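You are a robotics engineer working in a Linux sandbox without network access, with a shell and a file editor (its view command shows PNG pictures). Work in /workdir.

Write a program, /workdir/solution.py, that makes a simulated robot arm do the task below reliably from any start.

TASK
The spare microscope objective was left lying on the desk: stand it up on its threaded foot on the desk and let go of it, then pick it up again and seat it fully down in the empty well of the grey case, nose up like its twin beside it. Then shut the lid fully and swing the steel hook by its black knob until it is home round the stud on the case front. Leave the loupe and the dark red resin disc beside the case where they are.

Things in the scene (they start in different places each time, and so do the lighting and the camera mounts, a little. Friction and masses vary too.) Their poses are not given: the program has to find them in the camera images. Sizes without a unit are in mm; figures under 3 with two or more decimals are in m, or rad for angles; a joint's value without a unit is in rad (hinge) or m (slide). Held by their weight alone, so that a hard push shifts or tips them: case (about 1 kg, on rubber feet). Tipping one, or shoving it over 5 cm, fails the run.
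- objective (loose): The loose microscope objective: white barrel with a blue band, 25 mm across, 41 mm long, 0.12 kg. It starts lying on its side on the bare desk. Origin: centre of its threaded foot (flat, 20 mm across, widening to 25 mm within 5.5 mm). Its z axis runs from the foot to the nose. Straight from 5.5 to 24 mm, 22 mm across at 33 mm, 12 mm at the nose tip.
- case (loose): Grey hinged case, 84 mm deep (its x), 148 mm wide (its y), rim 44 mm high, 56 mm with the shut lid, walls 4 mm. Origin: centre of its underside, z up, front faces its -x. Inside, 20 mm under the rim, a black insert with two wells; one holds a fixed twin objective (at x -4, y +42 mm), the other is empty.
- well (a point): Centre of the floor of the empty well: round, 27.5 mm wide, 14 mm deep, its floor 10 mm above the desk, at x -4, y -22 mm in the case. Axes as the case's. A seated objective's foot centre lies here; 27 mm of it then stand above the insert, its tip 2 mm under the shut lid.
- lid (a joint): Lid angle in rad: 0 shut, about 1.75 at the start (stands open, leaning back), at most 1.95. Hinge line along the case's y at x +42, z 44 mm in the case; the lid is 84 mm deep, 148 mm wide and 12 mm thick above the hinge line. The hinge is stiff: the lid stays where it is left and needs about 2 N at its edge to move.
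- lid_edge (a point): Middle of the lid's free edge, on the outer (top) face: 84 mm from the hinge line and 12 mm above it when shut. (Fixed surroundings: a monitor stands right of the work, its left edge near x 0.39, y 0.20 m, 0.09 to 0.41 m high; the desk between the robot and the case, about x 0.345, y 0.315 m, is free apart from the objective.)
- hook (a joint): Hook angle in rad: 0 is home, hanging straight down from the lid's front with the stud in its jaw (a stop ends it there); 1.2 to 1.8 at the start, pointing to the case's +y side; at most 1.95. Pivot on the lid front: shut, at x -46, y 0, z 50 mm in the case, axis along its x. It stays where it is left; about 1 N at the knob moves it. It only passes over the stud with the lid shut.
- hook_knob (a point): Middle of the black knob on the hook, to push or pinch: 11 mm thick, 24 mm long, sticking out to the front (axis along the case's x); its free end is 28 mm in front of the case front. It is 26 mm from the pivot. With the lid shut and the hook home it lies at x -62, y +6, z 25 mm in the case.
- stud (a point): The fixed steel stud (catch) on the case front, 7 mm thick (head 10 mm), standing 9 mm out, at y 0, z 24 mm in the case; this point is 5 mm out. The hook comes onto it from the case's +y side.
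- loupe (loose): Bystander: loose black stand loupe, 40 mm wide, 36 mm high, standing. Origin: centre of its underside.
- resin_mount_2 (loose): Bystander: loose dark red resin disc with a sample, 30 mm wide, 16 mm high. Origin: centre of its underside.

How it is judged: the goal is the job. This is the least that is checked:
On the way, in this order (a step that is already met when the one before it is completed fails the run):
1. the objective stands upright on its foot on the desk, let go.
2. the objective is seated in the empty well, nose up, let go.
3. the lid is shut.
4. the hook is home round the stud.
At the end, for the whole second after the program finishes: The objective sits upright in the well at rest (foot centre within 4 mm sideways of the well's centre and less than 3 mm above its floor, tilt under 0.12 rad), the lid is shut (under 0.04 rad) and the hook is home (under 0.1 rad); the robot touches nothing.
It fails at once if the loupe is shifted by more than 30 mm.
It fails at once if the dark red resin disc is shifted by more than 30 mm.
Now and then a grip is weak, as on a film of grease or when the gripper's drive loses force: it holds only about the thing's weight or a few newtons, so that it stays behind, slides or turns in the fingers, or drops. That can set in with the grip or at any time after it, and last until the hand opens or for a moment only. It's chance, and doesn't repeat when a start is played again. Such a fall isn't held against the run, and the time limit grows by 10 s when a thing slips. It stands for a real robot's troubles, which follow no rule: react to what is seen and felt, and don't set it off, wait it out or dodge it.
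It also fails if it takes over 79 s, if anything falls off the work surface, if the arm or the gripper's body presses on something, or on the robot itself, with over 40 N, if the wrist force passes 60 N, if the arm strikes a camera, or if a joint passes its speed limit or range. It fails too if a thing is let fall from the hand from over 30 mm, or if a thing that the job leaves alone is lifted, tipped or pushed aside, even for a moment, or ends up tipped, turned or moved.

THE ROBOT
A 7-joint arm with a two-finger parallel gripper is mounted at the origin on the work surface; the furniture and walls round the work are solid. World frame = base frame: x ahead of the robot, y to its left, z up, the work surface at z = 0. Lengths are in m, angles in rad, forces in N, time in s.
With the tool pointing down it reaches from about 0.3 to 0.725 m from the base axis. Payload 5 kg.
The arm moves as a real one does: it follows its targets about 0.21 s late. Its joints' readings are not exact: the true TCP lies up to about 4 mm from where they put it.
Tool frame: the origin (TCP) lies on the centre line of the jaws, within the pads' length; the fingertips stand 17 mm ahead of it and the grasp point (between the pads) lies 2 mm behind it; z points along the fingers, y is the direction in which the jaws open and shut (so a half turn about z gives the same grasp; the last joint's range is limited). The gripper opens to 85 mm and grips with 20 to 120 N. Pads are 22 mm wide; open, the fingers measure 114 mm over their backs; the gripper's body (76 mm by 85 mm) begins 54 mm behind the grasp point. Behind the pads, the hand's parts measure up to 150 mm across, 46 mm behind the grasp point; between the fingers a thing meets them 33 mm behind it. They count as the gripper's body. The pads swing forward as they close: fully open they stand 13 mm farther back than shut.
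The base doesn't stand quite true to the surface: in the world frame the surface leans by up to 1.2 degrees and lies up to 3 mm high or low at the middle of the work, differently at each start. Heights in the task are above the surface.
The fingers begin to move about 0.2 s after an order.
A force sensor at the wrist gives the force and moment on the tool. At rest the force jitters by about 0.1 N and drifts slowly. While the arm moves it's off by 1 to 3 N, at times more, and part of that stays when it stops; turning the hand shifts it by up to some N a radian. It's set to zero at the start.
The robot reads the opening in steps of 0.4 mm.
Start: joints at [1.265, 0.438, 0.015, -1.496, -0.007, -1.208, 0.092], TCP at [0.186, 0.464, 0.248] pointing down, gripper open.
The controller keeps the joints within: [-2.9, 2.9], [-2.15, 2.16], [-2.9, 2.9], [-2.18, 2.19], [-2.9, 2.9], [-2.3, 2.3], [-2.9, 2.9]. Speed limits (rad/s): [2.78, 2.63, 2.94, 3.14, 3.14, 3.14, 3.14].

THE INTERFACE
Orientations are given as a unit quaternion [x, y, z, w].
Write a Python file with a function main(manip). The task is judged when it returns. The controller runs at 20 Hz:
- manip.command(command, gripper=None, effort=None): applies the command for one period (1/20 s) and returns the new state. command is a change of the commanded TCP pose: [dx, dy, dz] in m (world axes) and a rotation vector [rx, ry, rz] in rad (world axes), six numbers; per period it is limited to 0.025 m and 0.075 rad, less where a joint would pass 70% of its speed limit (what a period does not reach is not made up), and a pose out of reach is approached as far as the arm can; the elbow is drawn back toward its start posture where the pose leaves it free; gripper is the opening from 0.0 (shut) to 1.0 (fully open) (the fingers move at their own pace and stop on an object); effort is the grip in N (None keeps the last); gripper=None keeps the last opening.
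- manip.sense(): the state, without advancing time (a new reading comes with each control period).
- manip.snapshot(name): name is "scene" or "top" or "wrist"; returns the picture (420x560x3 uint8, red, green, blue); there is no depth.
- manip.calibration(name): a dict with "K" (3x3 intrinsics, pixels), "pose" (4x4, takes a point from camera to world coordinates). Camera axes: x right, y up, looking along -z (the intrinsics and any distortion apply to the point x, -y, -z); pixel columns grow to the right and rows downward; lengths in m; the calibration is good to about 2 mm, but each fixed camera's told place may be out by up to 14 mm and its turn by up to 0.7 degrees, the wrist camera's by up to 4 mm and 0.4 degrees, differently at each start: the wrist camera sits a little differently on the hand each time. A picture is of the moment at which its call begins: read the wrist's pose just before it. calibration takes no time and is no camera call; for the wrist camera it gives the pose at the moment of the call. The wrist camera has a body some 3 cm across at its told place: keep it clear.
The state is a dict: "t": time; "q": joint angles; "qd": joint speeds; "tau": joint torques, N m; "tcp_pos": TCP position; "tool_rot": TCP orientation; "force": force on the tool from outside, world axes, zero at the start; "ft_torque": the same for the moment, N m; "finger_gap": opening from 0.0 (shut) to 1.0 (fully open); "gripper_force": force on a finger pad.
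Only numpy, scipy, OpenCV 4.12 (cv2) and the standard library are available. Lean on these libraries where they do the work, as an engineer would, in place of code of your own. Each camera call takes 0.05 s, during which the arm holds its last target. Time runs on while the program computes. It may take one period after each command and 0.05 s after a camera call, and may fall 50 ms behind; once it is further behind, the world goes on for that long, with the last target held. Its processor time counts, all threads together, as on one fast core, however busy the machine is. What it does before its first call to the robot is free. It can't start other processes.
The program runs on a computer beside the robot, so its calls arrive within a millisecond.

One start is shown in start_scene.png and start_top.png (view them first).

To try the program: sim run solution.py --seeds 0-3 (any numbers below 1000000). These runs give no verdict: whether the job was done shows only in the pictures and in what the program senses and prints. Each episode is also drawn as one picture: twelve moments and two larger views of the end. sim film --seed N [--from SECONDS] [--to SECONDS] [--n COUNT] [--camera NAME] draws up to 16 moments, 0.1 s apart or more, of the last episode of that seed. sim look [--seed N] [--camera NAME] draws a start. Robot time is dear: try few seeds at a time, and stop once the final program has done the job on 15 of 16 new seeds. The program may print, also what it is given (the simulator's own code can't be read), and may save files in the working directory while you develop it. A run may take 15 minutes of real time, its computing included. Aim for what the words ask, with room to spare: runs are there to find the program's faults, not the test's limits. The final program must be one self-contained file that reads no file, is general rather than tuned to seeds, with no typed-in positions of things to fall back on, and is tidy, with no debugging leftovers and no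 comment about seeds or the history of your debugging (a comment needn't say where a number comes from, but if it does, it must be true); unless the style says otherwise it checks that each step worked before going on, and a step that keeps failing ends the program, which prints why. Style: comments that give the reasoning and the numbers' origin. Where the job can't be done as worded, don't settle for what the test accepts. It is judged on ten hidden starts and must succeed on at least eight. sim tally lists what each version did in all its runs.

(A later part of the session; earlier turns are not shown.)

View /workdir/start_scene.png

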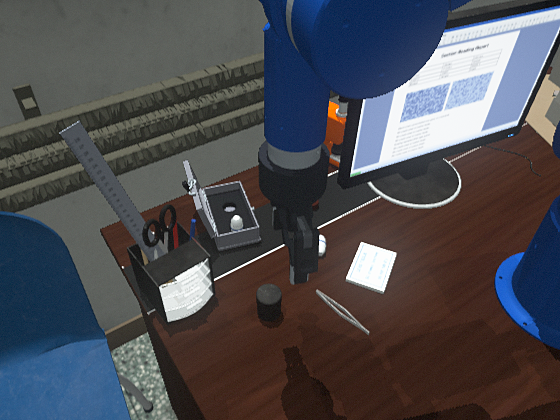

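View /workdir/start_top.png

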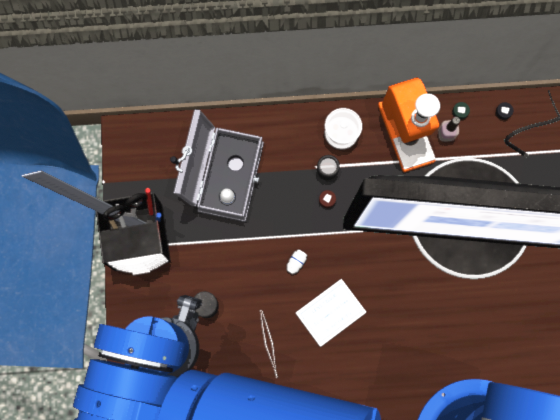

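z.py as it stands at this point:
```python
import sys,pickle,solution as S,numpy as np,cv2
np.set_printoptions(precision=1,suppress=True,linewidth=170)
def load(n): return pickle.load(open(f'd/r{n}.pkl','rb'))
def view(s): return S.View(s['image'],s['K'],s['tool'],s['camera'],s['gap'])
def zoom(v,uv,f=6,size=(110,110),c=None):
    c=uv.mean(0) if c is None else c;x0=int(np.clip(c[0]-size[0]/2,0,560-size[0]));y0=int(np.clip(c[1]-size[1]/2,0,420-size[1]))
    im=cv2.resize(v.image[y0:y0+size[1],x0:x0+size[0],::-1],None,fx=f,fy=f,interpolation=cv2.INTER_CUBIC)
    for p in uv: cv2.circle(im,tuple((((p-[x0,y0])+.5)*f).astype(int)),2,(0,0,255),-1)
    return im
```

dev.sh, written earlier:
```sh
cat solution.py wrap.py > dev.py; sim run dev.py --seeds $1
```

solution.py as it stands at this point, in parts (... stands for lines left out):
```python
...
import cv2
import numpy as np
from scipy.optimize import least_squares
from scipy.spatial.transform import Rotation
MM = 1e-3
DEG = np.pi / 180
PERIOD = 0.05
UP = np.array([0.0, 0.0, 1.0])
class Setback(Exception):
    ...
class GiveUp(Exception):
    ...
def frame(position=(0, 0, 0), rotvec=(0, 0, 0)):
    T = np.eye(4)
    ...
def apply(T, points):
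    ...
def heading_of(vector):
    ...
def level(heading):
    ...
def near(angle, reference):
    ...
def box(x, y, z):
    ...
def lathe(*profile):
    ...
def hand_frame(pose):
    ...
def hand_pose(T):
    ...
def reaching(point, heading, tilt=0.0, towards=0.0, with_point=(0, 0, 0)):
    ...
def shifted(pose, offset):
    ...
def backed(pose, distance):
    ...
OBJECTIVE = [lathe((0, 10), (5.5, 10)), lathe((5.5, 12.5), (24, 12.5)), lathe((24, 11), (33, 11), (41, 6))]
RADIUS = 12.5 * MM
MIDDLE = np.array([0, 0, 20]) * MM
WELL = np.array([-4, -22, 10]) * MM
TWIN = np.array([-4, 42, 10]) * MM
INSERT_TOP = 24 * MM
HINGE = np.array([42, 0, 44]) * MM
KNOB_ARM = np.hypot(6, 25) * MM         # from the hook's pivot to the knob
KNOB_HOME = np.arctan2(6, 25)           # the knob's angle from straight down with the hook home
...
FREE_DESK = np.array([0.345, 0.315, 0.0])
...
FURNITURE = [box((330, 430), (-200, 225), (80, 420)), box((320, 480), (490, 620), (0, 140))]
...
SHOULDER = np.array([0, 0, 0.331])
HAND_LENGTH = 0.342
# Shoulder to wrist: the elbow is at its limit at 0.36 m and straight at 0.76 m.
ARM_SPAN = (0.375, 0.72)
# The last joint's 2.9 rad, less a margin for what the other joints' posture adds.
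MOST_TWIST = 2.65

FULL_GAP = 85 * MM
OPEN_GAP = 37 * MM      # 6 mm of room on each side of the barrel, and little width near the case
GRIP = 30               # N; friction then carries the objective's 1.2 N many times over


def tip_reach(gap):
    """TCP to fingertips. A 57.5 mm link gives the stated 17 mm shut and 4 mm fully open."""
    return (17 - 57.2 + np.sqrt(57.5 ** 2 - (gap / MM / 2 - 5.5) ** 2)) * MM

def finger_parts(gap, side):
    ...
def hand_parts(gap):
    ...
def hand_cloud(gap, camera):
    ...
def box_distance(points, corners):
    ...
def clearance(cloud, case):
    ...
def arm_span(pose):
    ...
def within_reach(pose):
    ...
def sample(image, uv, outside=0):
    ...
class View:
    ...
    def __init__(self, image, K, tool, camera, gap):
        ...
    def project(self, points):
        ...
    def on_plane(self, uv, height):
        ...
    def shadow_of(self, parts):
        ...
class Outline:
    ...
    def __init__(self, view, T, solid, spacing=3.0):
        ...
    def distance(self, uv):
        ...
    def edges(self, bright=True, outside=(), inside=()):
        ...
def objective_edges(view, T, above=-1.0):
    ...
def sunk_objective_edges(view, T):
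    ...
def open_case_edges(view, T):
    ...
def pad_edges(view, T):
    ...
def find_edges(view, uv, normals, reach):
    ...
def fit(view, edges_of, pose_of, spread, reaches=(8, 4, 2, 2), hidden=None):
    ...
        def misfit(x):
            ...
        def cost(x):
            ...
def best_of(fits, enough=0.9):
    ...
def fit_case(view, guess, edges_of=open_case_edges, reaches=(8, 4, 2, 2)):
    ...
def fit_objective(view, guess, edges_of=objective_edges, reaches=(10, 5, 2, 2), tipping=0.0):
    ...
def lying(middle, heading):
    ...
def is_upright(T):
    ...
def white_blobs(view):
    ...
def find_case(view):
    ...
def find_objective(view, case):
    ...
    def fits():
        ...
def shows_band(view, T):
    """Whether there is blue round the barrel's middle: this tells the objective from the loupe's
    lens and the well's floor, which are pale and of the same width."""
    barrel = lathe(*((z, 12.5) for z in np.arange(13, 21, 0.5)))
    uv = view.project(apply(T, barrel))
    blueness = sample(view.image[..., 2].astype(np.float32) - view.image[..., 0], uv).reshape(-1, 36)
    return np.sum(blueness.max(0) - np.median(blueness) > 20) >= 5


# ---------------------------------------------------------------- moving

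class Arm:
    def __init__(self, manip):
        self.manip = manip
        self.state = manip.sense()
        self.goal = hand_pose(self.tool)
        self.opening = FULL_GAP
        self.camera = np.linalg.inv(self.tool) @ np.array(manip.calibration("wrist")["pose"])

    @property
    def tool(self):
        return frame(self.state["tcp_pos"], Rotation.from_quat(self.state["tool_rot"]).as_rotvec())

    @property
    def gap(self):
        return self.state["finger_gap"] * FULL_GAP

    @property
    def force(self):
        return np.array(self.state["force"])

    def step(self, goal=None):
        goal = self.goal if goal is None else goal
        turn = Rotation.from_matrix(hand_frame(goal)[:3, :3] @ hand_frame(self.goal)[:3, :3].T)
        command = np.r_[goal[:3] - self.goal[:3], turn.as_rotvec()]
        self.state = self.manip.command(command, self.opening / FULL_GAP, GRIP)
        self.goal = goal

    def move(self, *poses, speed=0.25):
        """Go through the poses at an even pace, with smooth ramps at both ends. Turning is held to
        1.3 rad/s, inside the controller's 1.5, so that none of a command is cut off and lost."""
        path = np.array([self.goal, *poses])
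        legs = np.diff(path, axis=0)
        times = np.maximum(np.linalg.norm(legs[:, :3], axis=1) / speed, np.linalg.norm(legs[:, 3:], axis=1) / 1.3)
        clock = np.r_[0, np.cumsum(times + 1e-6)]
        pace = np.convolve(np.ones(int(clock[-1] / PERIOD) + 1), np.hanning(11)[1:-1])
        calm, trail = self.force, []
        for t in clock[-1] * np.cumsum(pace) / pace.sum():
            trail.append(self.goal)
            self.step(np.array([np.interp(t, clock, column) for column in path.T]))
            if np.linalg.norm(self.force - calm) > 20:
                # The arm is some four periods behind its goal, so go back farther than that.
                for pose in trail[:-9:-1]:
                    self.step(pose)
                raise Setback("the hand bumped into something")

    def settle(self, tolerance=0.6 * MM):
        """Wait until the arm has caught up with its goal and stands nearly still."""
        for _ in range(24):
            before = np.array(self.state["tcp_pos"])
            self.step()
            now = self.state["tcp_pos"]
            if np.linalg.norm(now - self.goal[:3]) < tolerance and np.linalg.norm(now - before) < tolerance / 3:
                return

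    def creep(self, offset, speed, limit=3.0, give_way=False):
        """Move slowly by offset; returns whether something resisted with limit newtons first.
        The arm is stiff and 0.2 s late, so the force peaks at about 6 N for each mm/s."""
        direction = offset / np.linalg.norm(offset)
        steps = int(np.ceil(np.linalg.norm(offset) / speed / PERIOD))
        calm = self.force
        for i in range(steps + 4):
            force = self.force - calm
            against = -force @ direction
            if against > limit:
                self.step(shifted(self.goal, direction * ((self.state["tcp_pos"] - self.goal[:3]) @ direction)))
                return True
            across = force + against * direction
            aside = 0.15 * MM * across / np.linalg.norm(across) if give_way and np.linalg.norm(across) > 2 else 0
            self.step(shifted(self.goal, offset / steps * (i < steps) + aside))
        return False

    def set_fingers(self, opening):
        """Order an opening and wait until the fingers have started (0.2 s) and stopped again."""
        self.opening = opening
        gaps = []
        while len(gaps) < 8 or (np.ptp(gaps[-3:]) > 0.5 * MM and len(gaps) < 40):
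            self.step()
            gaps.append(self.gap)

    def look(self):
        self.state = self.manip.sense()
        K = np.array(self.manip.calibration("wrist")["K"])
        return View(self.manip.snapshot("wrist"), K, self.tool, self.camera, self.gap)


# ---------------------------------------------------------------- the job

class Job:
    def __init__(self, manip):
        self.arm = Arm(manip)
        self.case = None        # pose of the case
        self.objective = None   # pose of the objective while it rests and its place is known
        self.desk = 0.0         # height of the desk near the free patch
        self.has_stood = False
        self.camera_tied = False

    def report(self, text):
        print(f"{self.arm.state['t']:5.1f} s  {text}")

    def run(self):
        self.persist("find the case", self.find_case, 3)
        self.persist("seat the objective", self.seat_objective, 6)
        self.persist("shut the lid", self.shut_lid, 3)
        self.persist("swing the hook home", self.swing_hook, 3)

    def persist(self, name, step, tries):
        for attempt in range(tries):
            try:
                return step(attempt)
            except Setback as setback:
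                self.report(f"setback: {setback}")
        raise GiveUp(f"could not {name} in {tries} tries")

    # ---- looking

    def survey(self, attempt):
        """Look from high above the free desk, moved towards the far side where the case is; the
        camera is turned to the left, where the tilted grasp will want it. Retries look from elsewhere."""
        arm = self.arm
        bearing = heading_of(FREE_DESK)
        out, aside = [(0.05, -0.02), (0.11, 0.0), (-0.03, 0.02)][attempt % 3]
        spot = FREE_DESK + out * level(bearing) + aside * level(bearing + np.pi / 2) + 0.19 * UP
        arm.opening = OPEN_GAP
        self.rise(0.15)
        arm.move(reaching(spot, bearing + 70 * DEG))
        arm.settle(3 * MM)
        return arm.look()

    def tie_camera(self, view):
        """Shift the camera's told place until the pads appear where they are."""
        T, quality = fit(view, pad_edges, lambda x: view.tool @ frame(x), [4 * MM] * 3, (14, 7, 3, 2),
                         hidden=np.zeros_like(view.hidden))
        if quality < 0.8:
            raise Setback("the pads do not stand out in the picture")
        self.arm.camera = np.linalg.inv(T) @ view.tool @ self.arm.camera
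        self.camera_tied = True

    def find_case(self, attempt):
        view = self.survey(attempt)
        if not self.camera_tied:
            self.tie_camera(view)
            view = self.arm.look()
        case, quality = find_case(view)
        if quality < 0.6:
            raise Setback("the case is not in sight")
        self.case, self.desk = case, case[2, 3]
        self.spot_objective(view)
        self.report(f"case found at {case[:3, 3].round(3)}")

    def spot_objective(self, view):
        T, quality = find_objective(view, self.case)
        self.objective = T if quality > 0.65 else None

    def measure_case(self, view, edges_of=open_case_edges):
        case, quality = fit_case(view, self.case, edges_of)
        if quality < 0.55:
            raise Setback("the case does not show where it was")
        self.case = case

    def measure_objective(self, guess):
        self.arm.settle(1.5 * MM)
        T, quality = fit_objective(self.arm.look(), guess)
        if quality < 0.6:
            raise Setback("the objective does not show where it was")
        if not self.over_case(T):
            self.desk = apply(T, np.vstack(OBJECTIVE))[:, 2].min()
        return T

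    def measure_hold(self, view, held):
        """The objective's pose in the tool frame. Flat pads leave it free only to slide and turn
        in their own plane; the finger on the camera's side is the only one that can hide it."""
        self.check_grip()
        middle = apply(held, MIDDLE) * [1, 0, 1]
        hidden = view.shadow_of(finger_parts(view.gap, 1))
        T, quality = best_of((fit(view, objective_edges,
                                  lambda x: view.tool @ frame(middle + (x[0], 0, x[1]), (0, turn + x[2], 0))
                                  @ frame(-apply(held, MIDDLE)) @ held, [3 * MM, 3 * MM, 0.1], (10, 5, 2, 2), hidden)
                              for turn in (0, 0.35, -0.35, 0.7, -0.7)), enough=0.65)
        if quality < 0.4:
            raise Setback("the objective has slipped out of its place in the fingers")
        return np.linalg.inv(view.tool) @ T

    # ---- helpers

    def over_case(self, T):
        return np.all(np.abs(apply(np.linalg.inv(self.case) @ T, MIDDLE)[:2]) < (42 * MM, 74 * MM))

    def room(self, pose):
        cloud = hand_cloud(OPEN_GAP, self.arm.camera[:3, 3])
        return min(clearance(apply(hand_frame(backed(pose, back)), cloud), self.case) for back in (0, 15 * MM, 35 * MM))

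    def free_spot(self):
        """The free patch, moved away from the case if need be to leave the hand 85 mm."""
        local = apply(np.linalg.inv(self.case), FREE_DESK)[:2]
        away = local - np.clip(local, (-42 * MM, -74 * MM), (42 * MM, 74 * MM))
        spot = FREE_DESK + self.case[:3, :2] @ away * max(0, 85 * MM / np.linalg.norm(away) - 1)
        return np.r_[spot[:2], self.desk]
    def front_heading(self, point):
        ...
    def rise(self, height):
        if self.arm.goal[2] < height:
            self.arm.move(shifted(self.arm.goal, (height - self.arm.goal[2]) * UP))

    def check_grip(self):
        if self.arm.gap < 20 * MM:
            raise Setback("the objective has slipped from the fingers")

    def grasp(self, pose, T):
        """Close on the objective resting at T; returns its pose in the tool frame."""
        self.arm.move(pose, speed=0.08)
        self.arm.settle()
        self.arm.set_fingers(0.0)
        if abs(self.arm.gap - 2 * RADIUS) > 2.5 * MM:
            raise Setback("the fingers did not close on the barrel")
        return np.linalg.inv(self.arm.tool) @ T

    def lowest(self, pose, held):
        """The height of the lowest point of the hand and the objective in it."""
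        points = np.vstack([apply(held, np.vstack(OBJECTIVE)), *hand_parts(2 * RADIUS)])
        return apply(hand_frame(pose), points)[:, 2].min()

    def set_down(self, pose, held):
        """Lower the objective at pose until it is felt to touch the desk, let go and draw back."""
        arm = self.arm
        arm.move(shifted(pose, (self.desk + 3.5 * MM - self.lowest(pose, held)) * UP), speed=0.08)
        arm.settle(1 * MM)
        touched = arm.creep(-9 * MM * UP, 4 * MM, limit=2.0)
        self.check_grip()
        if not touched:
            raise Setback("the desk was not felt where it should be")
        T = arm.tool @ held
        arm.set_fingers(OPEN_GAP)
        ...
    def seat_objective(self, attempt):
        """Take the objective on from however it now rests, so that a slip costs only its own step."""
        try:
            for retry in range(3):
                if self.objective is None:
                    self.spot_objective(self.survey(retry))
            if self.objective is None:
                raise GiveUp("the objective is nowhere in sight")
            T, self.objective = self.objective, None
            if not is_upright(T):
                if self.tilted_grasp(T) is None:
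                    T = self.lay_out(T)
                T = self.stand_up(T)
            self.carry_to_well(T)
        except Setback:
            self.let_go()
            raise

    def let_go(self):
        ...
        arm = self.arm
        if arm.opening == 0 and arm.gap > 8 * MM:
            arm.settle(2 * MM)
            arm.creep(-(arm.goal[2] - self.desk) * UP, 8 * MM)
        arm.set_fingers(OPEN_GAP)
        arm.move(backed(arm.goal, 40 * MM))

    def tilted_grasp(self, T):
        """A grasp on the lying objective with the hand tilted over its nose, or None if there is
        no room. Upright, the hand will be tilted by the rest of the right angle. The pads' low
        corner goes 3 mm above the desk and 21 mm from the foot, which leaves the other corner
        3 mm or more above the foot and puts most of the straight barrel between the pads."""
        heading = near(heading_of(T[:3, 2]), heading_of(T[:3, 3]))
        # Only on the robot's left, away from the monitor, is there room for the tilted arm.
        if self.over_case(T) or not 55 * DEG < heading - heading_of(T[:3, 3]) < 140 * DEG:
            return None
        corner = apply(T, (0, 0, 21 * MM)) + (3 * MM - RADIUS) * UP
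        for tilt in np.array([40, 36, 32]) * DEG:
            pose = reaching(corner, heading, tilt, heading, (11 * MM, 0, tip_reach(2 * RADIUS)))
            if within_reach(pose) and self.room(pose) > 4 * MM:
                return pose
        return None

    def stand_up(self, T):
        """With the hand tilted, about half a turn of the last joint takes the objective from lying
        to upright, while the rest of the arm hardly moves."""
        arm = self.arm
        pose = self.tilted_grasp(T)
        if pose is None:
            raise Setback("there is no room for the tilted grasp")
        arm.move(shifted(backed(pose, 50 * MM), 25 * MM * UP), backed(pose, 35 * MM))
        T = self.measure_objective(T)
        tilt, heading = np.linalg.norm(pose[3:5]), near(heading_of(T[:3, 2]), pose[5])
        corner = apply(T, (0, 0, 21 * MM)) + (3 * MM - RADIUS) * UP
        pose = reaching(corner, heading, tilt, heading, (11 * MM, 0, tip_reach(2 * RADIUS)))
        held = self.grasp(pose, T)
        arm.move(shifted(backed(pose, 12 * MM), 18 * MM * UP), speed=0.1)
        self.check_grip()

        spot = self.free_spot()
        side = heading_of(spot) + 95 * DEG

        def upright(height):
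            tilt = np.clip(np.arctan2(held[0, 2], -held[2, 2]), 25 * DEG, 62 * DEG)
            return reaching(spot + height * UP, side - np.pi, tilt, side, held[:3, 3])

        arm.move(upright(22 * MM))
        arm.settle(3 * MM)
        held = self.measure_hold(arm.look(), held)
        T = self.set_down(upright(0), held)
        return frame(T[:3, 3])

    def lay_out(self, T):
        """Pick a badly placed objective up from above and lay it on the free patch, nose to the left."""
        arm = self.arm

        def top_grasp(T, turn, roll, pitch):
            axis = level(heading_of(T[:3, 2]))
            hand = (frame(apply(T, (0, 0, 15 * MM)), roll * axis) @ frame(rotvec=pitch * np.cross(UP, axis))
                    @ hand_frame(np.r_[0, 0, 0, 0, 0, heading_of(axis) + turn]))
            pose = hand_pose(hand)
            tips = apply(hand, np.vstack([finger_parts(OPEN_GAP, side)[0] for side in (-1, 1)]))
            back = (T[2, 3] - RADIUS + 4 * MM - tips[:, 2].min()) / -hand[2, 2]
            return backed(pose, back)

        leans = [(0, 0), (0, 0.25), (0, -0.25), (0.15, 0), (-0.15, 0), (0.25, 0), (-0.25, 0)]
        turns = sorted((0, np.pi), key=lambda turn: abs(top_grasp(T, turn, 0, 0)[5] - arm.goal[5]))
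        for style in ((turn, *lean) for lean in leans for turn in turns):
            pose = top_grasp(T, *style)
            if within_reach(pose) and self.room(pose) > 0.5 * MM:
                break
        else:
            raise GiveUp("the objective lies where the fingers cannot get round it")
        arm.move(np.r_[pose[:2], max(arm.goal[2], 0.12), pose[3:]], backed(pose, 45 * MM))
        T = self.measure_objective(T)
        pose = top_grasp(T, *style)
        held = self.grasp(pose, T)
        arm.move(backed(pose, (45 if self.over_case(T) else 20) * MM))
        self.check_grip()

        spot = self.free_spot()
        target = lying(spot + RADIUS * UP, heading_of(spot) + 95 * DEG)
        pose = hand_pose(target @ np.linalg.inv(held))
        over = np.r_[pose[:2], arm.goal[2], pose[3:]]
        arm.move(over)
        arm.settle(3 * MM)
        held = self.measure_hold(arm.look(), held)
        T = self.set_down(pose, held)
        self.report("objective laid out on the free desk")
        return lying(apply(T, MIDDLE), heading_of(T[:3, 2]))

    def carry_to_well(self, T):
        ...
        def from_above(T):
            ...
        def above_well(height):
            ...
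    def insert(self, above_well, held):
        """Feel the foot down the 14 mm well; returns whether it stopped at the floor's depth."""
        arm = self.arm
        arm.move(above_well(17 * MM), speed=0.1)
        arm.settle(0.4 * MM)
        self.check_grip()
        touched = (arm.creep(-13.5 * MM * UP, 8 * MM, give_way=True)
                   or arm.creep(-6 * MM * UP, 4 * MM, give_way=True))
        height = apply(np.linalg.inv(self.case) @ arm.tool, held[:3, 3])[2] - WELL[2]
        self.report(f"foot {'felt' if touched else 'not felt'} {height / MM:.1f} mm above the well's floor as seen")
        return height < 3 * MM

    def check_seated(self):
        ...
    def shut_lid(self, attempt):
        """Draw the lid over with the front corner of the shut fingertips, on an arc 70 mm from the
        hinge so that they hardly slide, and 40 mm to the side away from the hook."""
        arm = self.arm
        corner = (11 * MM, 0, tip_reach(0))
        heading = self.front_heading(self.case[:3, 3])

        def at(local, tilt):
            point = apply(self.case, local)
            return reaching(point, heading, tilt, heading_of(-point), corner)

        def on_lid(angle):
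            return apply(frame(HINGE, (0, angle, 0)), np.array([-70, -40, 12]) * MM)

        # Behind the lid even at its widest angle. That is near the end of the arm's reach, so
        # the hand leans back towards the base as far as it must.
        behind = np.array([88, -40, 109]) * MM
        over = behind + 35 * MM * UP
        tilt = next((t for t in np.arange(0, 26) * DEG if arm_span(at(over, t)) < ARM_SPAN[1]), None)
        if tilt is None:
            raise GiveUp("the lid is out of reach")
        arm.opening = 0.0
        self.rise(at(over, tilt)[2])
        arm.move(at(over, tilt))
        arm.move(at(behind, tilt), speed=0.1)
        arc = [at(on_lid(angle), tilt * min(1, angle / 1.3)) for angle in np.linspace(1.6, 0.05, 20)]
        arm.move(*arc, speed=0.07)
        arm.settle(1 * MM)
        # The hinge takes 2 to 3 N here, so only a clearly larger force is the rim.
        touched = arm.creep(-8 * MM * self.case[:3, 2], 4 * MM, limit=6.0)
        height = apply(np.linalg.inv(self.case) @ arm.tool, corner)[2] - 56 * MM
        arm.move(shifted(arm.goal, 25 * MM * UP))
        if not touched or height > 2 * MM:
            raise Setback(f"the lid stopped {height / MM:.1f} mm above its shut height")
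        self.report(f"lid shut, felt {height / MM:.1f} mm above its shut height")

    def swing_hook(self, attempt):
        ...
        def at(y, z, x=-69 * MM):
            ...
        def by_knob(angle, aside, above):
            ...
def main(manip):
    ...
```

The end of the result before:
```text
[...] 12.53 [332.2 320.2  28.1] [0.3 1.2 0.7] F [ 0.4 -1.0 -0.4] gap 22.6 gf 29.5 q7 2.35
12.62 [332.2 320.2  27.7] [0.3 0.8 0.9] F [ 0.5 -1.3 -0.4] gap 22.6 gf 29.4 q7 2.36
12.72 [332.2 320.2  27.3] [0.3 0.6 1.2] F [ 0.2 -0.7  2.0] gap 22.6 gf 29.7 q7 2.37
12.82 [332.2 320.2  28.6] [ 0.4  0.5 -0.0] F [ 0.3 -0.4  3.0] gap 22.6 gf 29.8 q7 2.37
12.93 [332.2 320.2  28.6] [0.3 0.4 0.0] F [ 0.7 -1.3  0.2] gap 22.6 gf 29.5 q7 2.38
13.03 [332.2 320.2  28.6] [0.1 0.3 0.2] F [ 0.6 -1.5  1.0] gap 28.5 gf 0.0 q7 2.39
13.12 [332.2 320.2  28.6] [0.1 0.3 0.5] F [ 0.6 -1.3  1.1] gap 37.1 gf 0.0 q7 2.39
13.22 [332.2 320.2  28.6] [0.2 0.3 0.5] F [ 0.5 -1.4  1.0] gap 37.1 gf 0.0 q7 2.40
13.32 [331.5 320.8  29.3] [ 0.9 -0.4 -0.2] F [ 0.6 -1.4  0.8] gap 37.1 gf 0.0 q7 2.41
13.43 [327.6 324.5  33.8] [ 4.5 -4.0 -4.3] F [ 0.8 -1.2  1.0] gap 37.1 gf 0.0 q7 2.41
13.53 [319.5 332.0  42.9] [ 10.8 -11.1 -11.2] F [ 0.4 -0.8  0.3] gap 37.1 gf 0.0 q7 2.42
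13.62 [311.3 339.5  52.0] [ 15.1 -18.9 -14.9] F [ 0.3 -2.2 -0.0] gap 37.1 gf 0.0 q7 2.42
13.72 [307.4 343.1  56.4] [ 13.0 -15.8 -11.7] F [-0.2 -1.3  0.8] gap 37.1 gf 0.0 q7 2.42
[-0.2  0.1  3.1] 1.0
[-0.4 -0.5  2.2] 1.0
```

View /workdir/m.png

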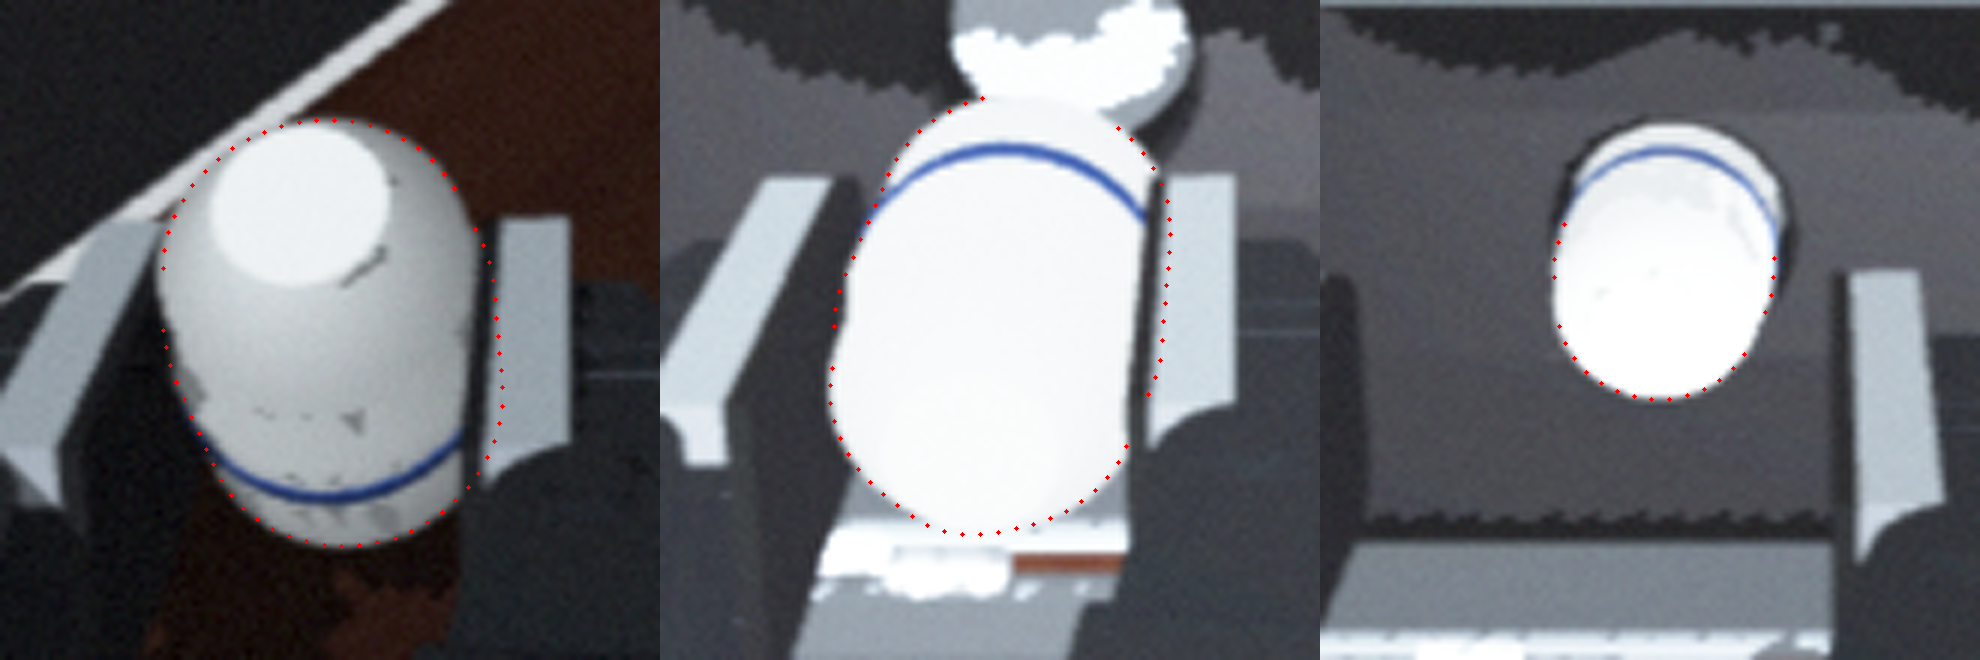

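```bash
cd /workdir; python3 - <<'E'
from z import *
r=load(2)
v=view(r['shots'][2]);print(v.eye*1e3)
pts=[(251,20),(262,60),(290,100),(330,127),(380,138),(440,128),(500,95),(545,50),(558,20)]
for h in (.03,.04,.045,.05,.055,.06,.07):
    P=np.array([v.on_plane(p,h)[:2] for p in pts]);f=S.least_squares(lambda x:np.linalg.norm(P-x[:2],axis=1)-x[2],[*P.mean(0),.02]);print(h,f.x*1e3)
log,sh,top,c=pickle.load(open('d/p1.pkl','rb'))
s,cal,im,sc=sh[0];v0=S.View(im,cal['K'],S.frame(s['tcp_pos'],S.Rotation.from_quat(s['tool_rot']).as_rotvec()),r['shots'][2]['camera'],.085)
for h in (.03,.04,.05,.06): print(h,v0.on_plane((335,184),h)*1e3,np.linalg.norm(v0.on_plane((314,184),h)-v0.on_plane((356,184),h))*500)
for s,g,o in r['log'][80:200:8]: print(round(s['t'],1),S.apply(S.frame(s['tcp_pos'],S.Rotation.from_quat(s['tool_rot']).as_rotvec()),r['shots'][2]['camera'][:3,3])*1e3)
cv2.imwrite('m.png',np.hstack([cv2.resize(sc[180:360,120:360,::-1],None,fx=3.5,fy=3.5),cv2.resize(cv2.imread('start_scene.png')[180:360,120:360],None,fx=3.5,fy=3.5)]))
im=[cv2.resize(cv2.imread(f'pics/look_{i}.png')[170:400,90:330],None,fx=1.4,fy=1.4,interpolation=cv2.INTER_CUBIC) for i in list(range(1,7))+list(range(8,26))]
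cv2.imwrite('m2.png',np.vstack([np.hstack(im[i*6:i*6+6]) for i in range(4)]))
E
```

View /workdir/m.png

```text
[235.8 436.   97.9]
0.03 [280.  438.4  31.4]
0.04 [273.5 438.1  26.8]
0.045 [270.2 437.9  24.5]
0.05 [267.  437.7  22.1]
0.055 [263.7 437.5  19.8]
0.06 [260.5 437.4  17.5]
0.07 [254.  437.   12.9]
0.03 [263.  432.9  30. ] 22.490036346217227
0.04 [262.1 435.6  40. ] 21.826121725338048
0.05 [261.1 438.3  50. ] 21.16220710445888
0.06 [260.1 441.   60. ] 20.498292483579707
4.5 [236.4 436.3  96.9]
4.9 [246.7 431.   80.3]
5.3 [255.1 423.2  71.9]
5.7 [255.3 421.   71. ]
6.1 [254.5 422.6  71.2]
6.5 [254.6 422.9  71.4]
6.9 [253.3 423.3  71.6]
7.3 [249.6 428.1  96.9]
7.7 [253.5 435.5 102.6]
8.1 [280.3 448.4 110.1]
8.5 [308.8 448.4 127.3]
8.9 [328.3 432.1 149.1]
9.3 [332.8 404.4 169.5]
9.7 [320.7 372.4 182.6]
10.1 [296.2 345.3 184.1]
```

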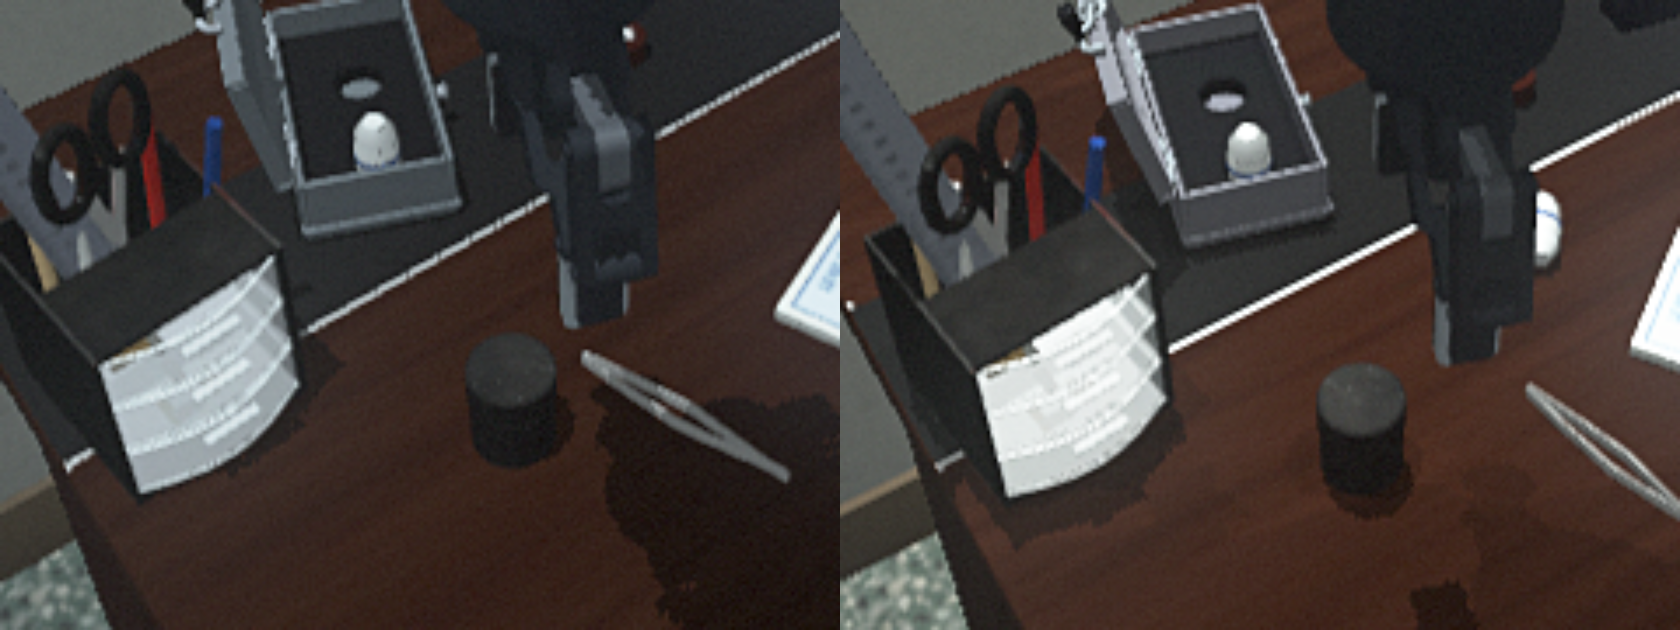

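View /workdir/m2.png

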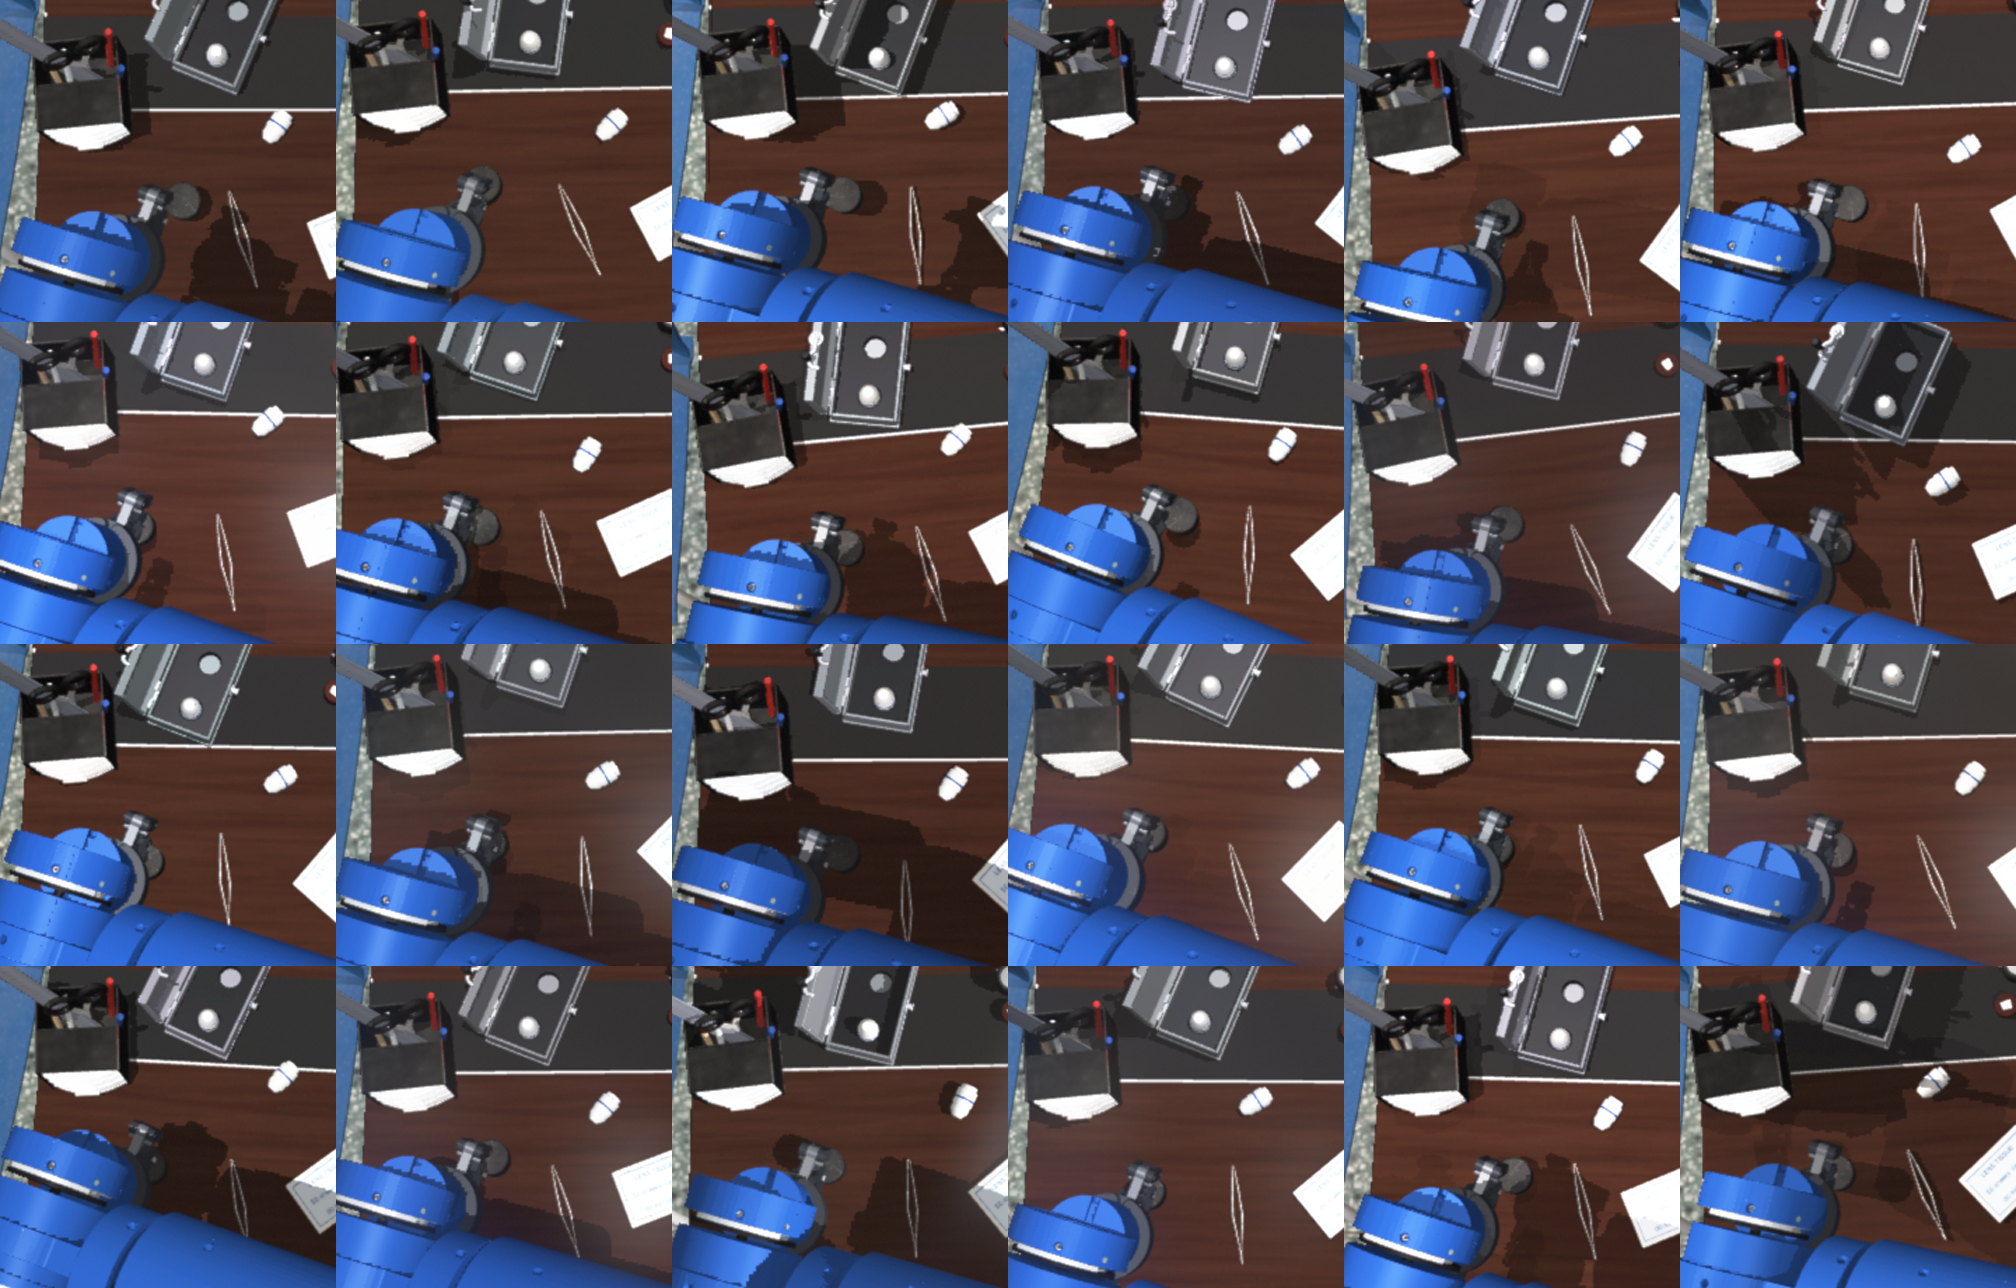

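```bash
cd /workdir; cat > ed.py <<'E'
def sub(*pairs):
    s=open('solution.py').read()
    for a,b in pairs:
        assert s.count(a)==1,(s.count(a),a)
        s=s.replace(a,b)
    open('solution.py','w').write(s)
def between(a,b,new):
    s=open('solution.py').read();i=s.index(a);j=s.index(b,i);open('solution.py','w').write(s[:i]+new+s[j:])
E
python3 - <<'E'
from ed import *
sub(("GRIP = 30               # N; friction then carries the objective's 1.2 N many times over",
"GRIP = 20               # N: ample for the objective's 1.2 N, and it slides before a jam gets hard\nPICK_TILT = 33 * DEG    # more would take the camera down among the 5 cm high things on the desk\nOPEN_SIDE = 115 * DEG   # from the base's line of sight to where the desk leaves room for a low hand"),
("calm, trail = self.force, []","most, trail = np.linalg.norm(self.force) + 20, []"),
("if np.linalg.norm(self.force - calm) > 20:","if np.linalg.norm(self.force) > most and len(trail) > 4:"),
("side = heading_of(spot) + 95 * DEG","side = heading_of(spot) + OPEN_SIDE"),
("heading_of(spot) + 95 * DEG)","heading_of(spot) + OPEN_SIDE)"),
("height > 2 * MM","height > 3 * MM"),
("def settle(self, tolerance=0.6 * MM)","def settle(self, tolerance=0.8 * MM)"),
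("arm.settle(0.4 * MM)","arm.settle(0.6 * MM)"),
)
between("    def grasp(self, pose, T):","    def lowest(",'''    def grasp(self, pose, T):
        """Close on the objective resting at T; returns its pose in the tool frame. The pads push
        forward as they tighten, so the arm is already starting to rise when they do."""
        arm = self.arm
        arm.move(pose, speed=0.08)
        arm.settle()
        arm.opening = 0.0
        for i in range(14):
            arm.step(shifted(arm.goal, 0.5 * MM * UP * (i > 2)))
            if arm.gap < 2 * RADIUS:
                break
        held = np.linalg.inv(arm.tool) @ T
        for _ in range(3):
            arm.step(shifted(arm.goal, 0.5 * MM * UP))
        # The soft pads make the 25 mm barrel read as about 23 mm.
        if not 20 * MM < arm.gap < 26 * MM:
            raise Setback("the fingers did not close on the barrel")
        return held

''')
between("    def measure_hold(","    # ---- helpers",'''    def measure_hold(self, view, held):
        """The objective's pose in the tool frame. Flat pads leave it free only to slide and turn in
        their own plane. Its distance from the camera is hard to see, so that is kept as it was
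        gripped unless a slipped pose fits clearly better."""
        self.check_grip()
        middle = apply(held, MIDDLE)
        hidden = view.shadow_of(finger_parts(view.gap, 1))

        def refit(spread, turn=0.0):
            def pose_of(x):
                return view.tool @ frame(middle * [1, 0, 1] + x[:3], (0, turn + x[3], 0)) @ frame(-middle) @ held
            return fit(view, objective_edges, pose_of, spread, (10, 5, 2, 2), hidden)

        T, quality = refit([0.5 * MM, 0.3 * MM, 0.1 * MM, 0.01])
        if quality < 0.85:
            slipped = best_of((refit([3 * MM, 0.3 * MM, 3 * MM, 0.1], turn)
                               for turn in (0, 0.35, -0.35, 0.7, -0.7)), enough=0.85)
            if slipped[1] > quality + 0.12:
                T, quality = slipped
        if quality < 0.4:
            raise Setback("the objective has slipped out of its place in the fingers")
        return np.linalg.inv(view.tool) @ T

''')
between("    def tilted_grasp(","        held = self.grasp(pose, T)\n        arm.move(shifted(backed(pose, 12",'''    @staticmethod
    def tilted_grasp(T):
        """The grasp on the lying objective with the hand tilted over its nose; upright, the hand
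        will be tilted by the rest of the right angle. The pads' low corner goes 3.5 mm above the
        desk and 22 mm from the foot, which leaves the other corner 3.5 mm above the foot and puts
        most of the straight barrel between the pads."""
        heading = near(heading_of(T[:3, 2]), heading_of(T[:3, 3]))
        corner = apply(T, (0, 0, 22 * MM)) + (3.5 * MM - RADIUS) * UP
        return reaching(corner, heading, PICK_TILT, heading, (11 * MM, 0, tip_reach(2 * RADIUS)))

    def can_stand_up(self, T):
        """Only on the robot's left, away from the monitor, is there room for the tilted arm."""
        pose = self.tilted_grasp(T)
        return (not self.over_case(T) and 55 * DEG < pose[5] - heading_of(pose) < 150 * DEG
                and within_reach(pose) and self.room(pose) > 4 * MM)

    def stand_up(self, T):
        """With the hand tilted, about half a turn of the last joint takes the objective from lying
        to upright, while the rest of the arm moves little."""
        arm = self.arm
        pose = self.tilted_grasp(T)
        arm.move(shifted(backed(pose, 50 * MM), 25 * MM * UP), backed(pose, 35 * MM))
        T = self.measure_objective(T)
        pose = self.tilted_grasp(T)
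''')
sub(("if self.tilted_grasp(T) is None:","if not self.can_stand_up(T):"))
E
sh dev.sh 0-2
```

```text
seed 0: ran (45.8 s, 0.45 s of it while the program computed)
  peaks (forces smoothed over 0.04 s; joint_speed as a share of its limit): {'wrist_N': 24.73, 'joint_speed': 0.38}
  printed:
      1.9 s  case found at [ 0.48   0.387 -0.001]
     16.5 s  objective stands on its foot
     25.3 s  foot felt 2.8 mm above the well's floor as seen
     26.8 s  objective seated, seen [ 0.4 -0.3  3.1] mm from the well's floor
     34.0 s  lid shut, felt 1.9 mm above its shut height
     42.9 s  hook False -5.7
     44.5 s  done
    saved 4
seed 1: ran (43.23 s, 0.53 s of it while the program computed)
  peaks (forces smoothed over 0.04 s; joint_speed as a share of its limit): {'wrist_N': 11.83, 'joint_speed': 0.41}
  printed:
      1.9 s  case found at [ 0.475  0.401 -0.005]
     14.9 s  objective stands on its foot
     23.9 s  foot felt 1.7 mm above the well's floor as seen
     25.3 s  objective seated, seen [-0.5 -0.   3.3] mm from the well's floor
     32.2 s  lid shut, felt 1.7 mm above its shut height
     40.2 s  hook False -3.9
     41.8 s  done
    saved 3
seed 2: stopped at 79.00 s: out of time (79.0 s, 0.68 s of it while the program computed)
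  peaks (forces smoothed over 0.04 s; joint_speed as a share of its limit): {'wrist_N': 19.66, 'joint_speed': 0.67}
  printed:
      1.8 s  case found at [ 0.462  0.388 -0.004]
     10.8 s  objective laid out on the free desk
     25.5 s  objective stands on its foot
     35.0 s  foot felt 0.8 mm above the well's floor as seen
     38.4 s  setback: the objective is not down in the well
     56.2 s  foot felt 1.7 mm above the well's floor as seen
     59.7 s  setback: the objective is not down in the well
     76.5 s  foot felt 1.5 mm above the well's floor as seen
seed 0 drawn, picture: /workdir/pics/film_6_0.png
seed 1 drawn, picture: /workdir/pics/film_6_1.png
seed 2 drawn, picture: /workdir/pics/film_6_2.png
3 run
```

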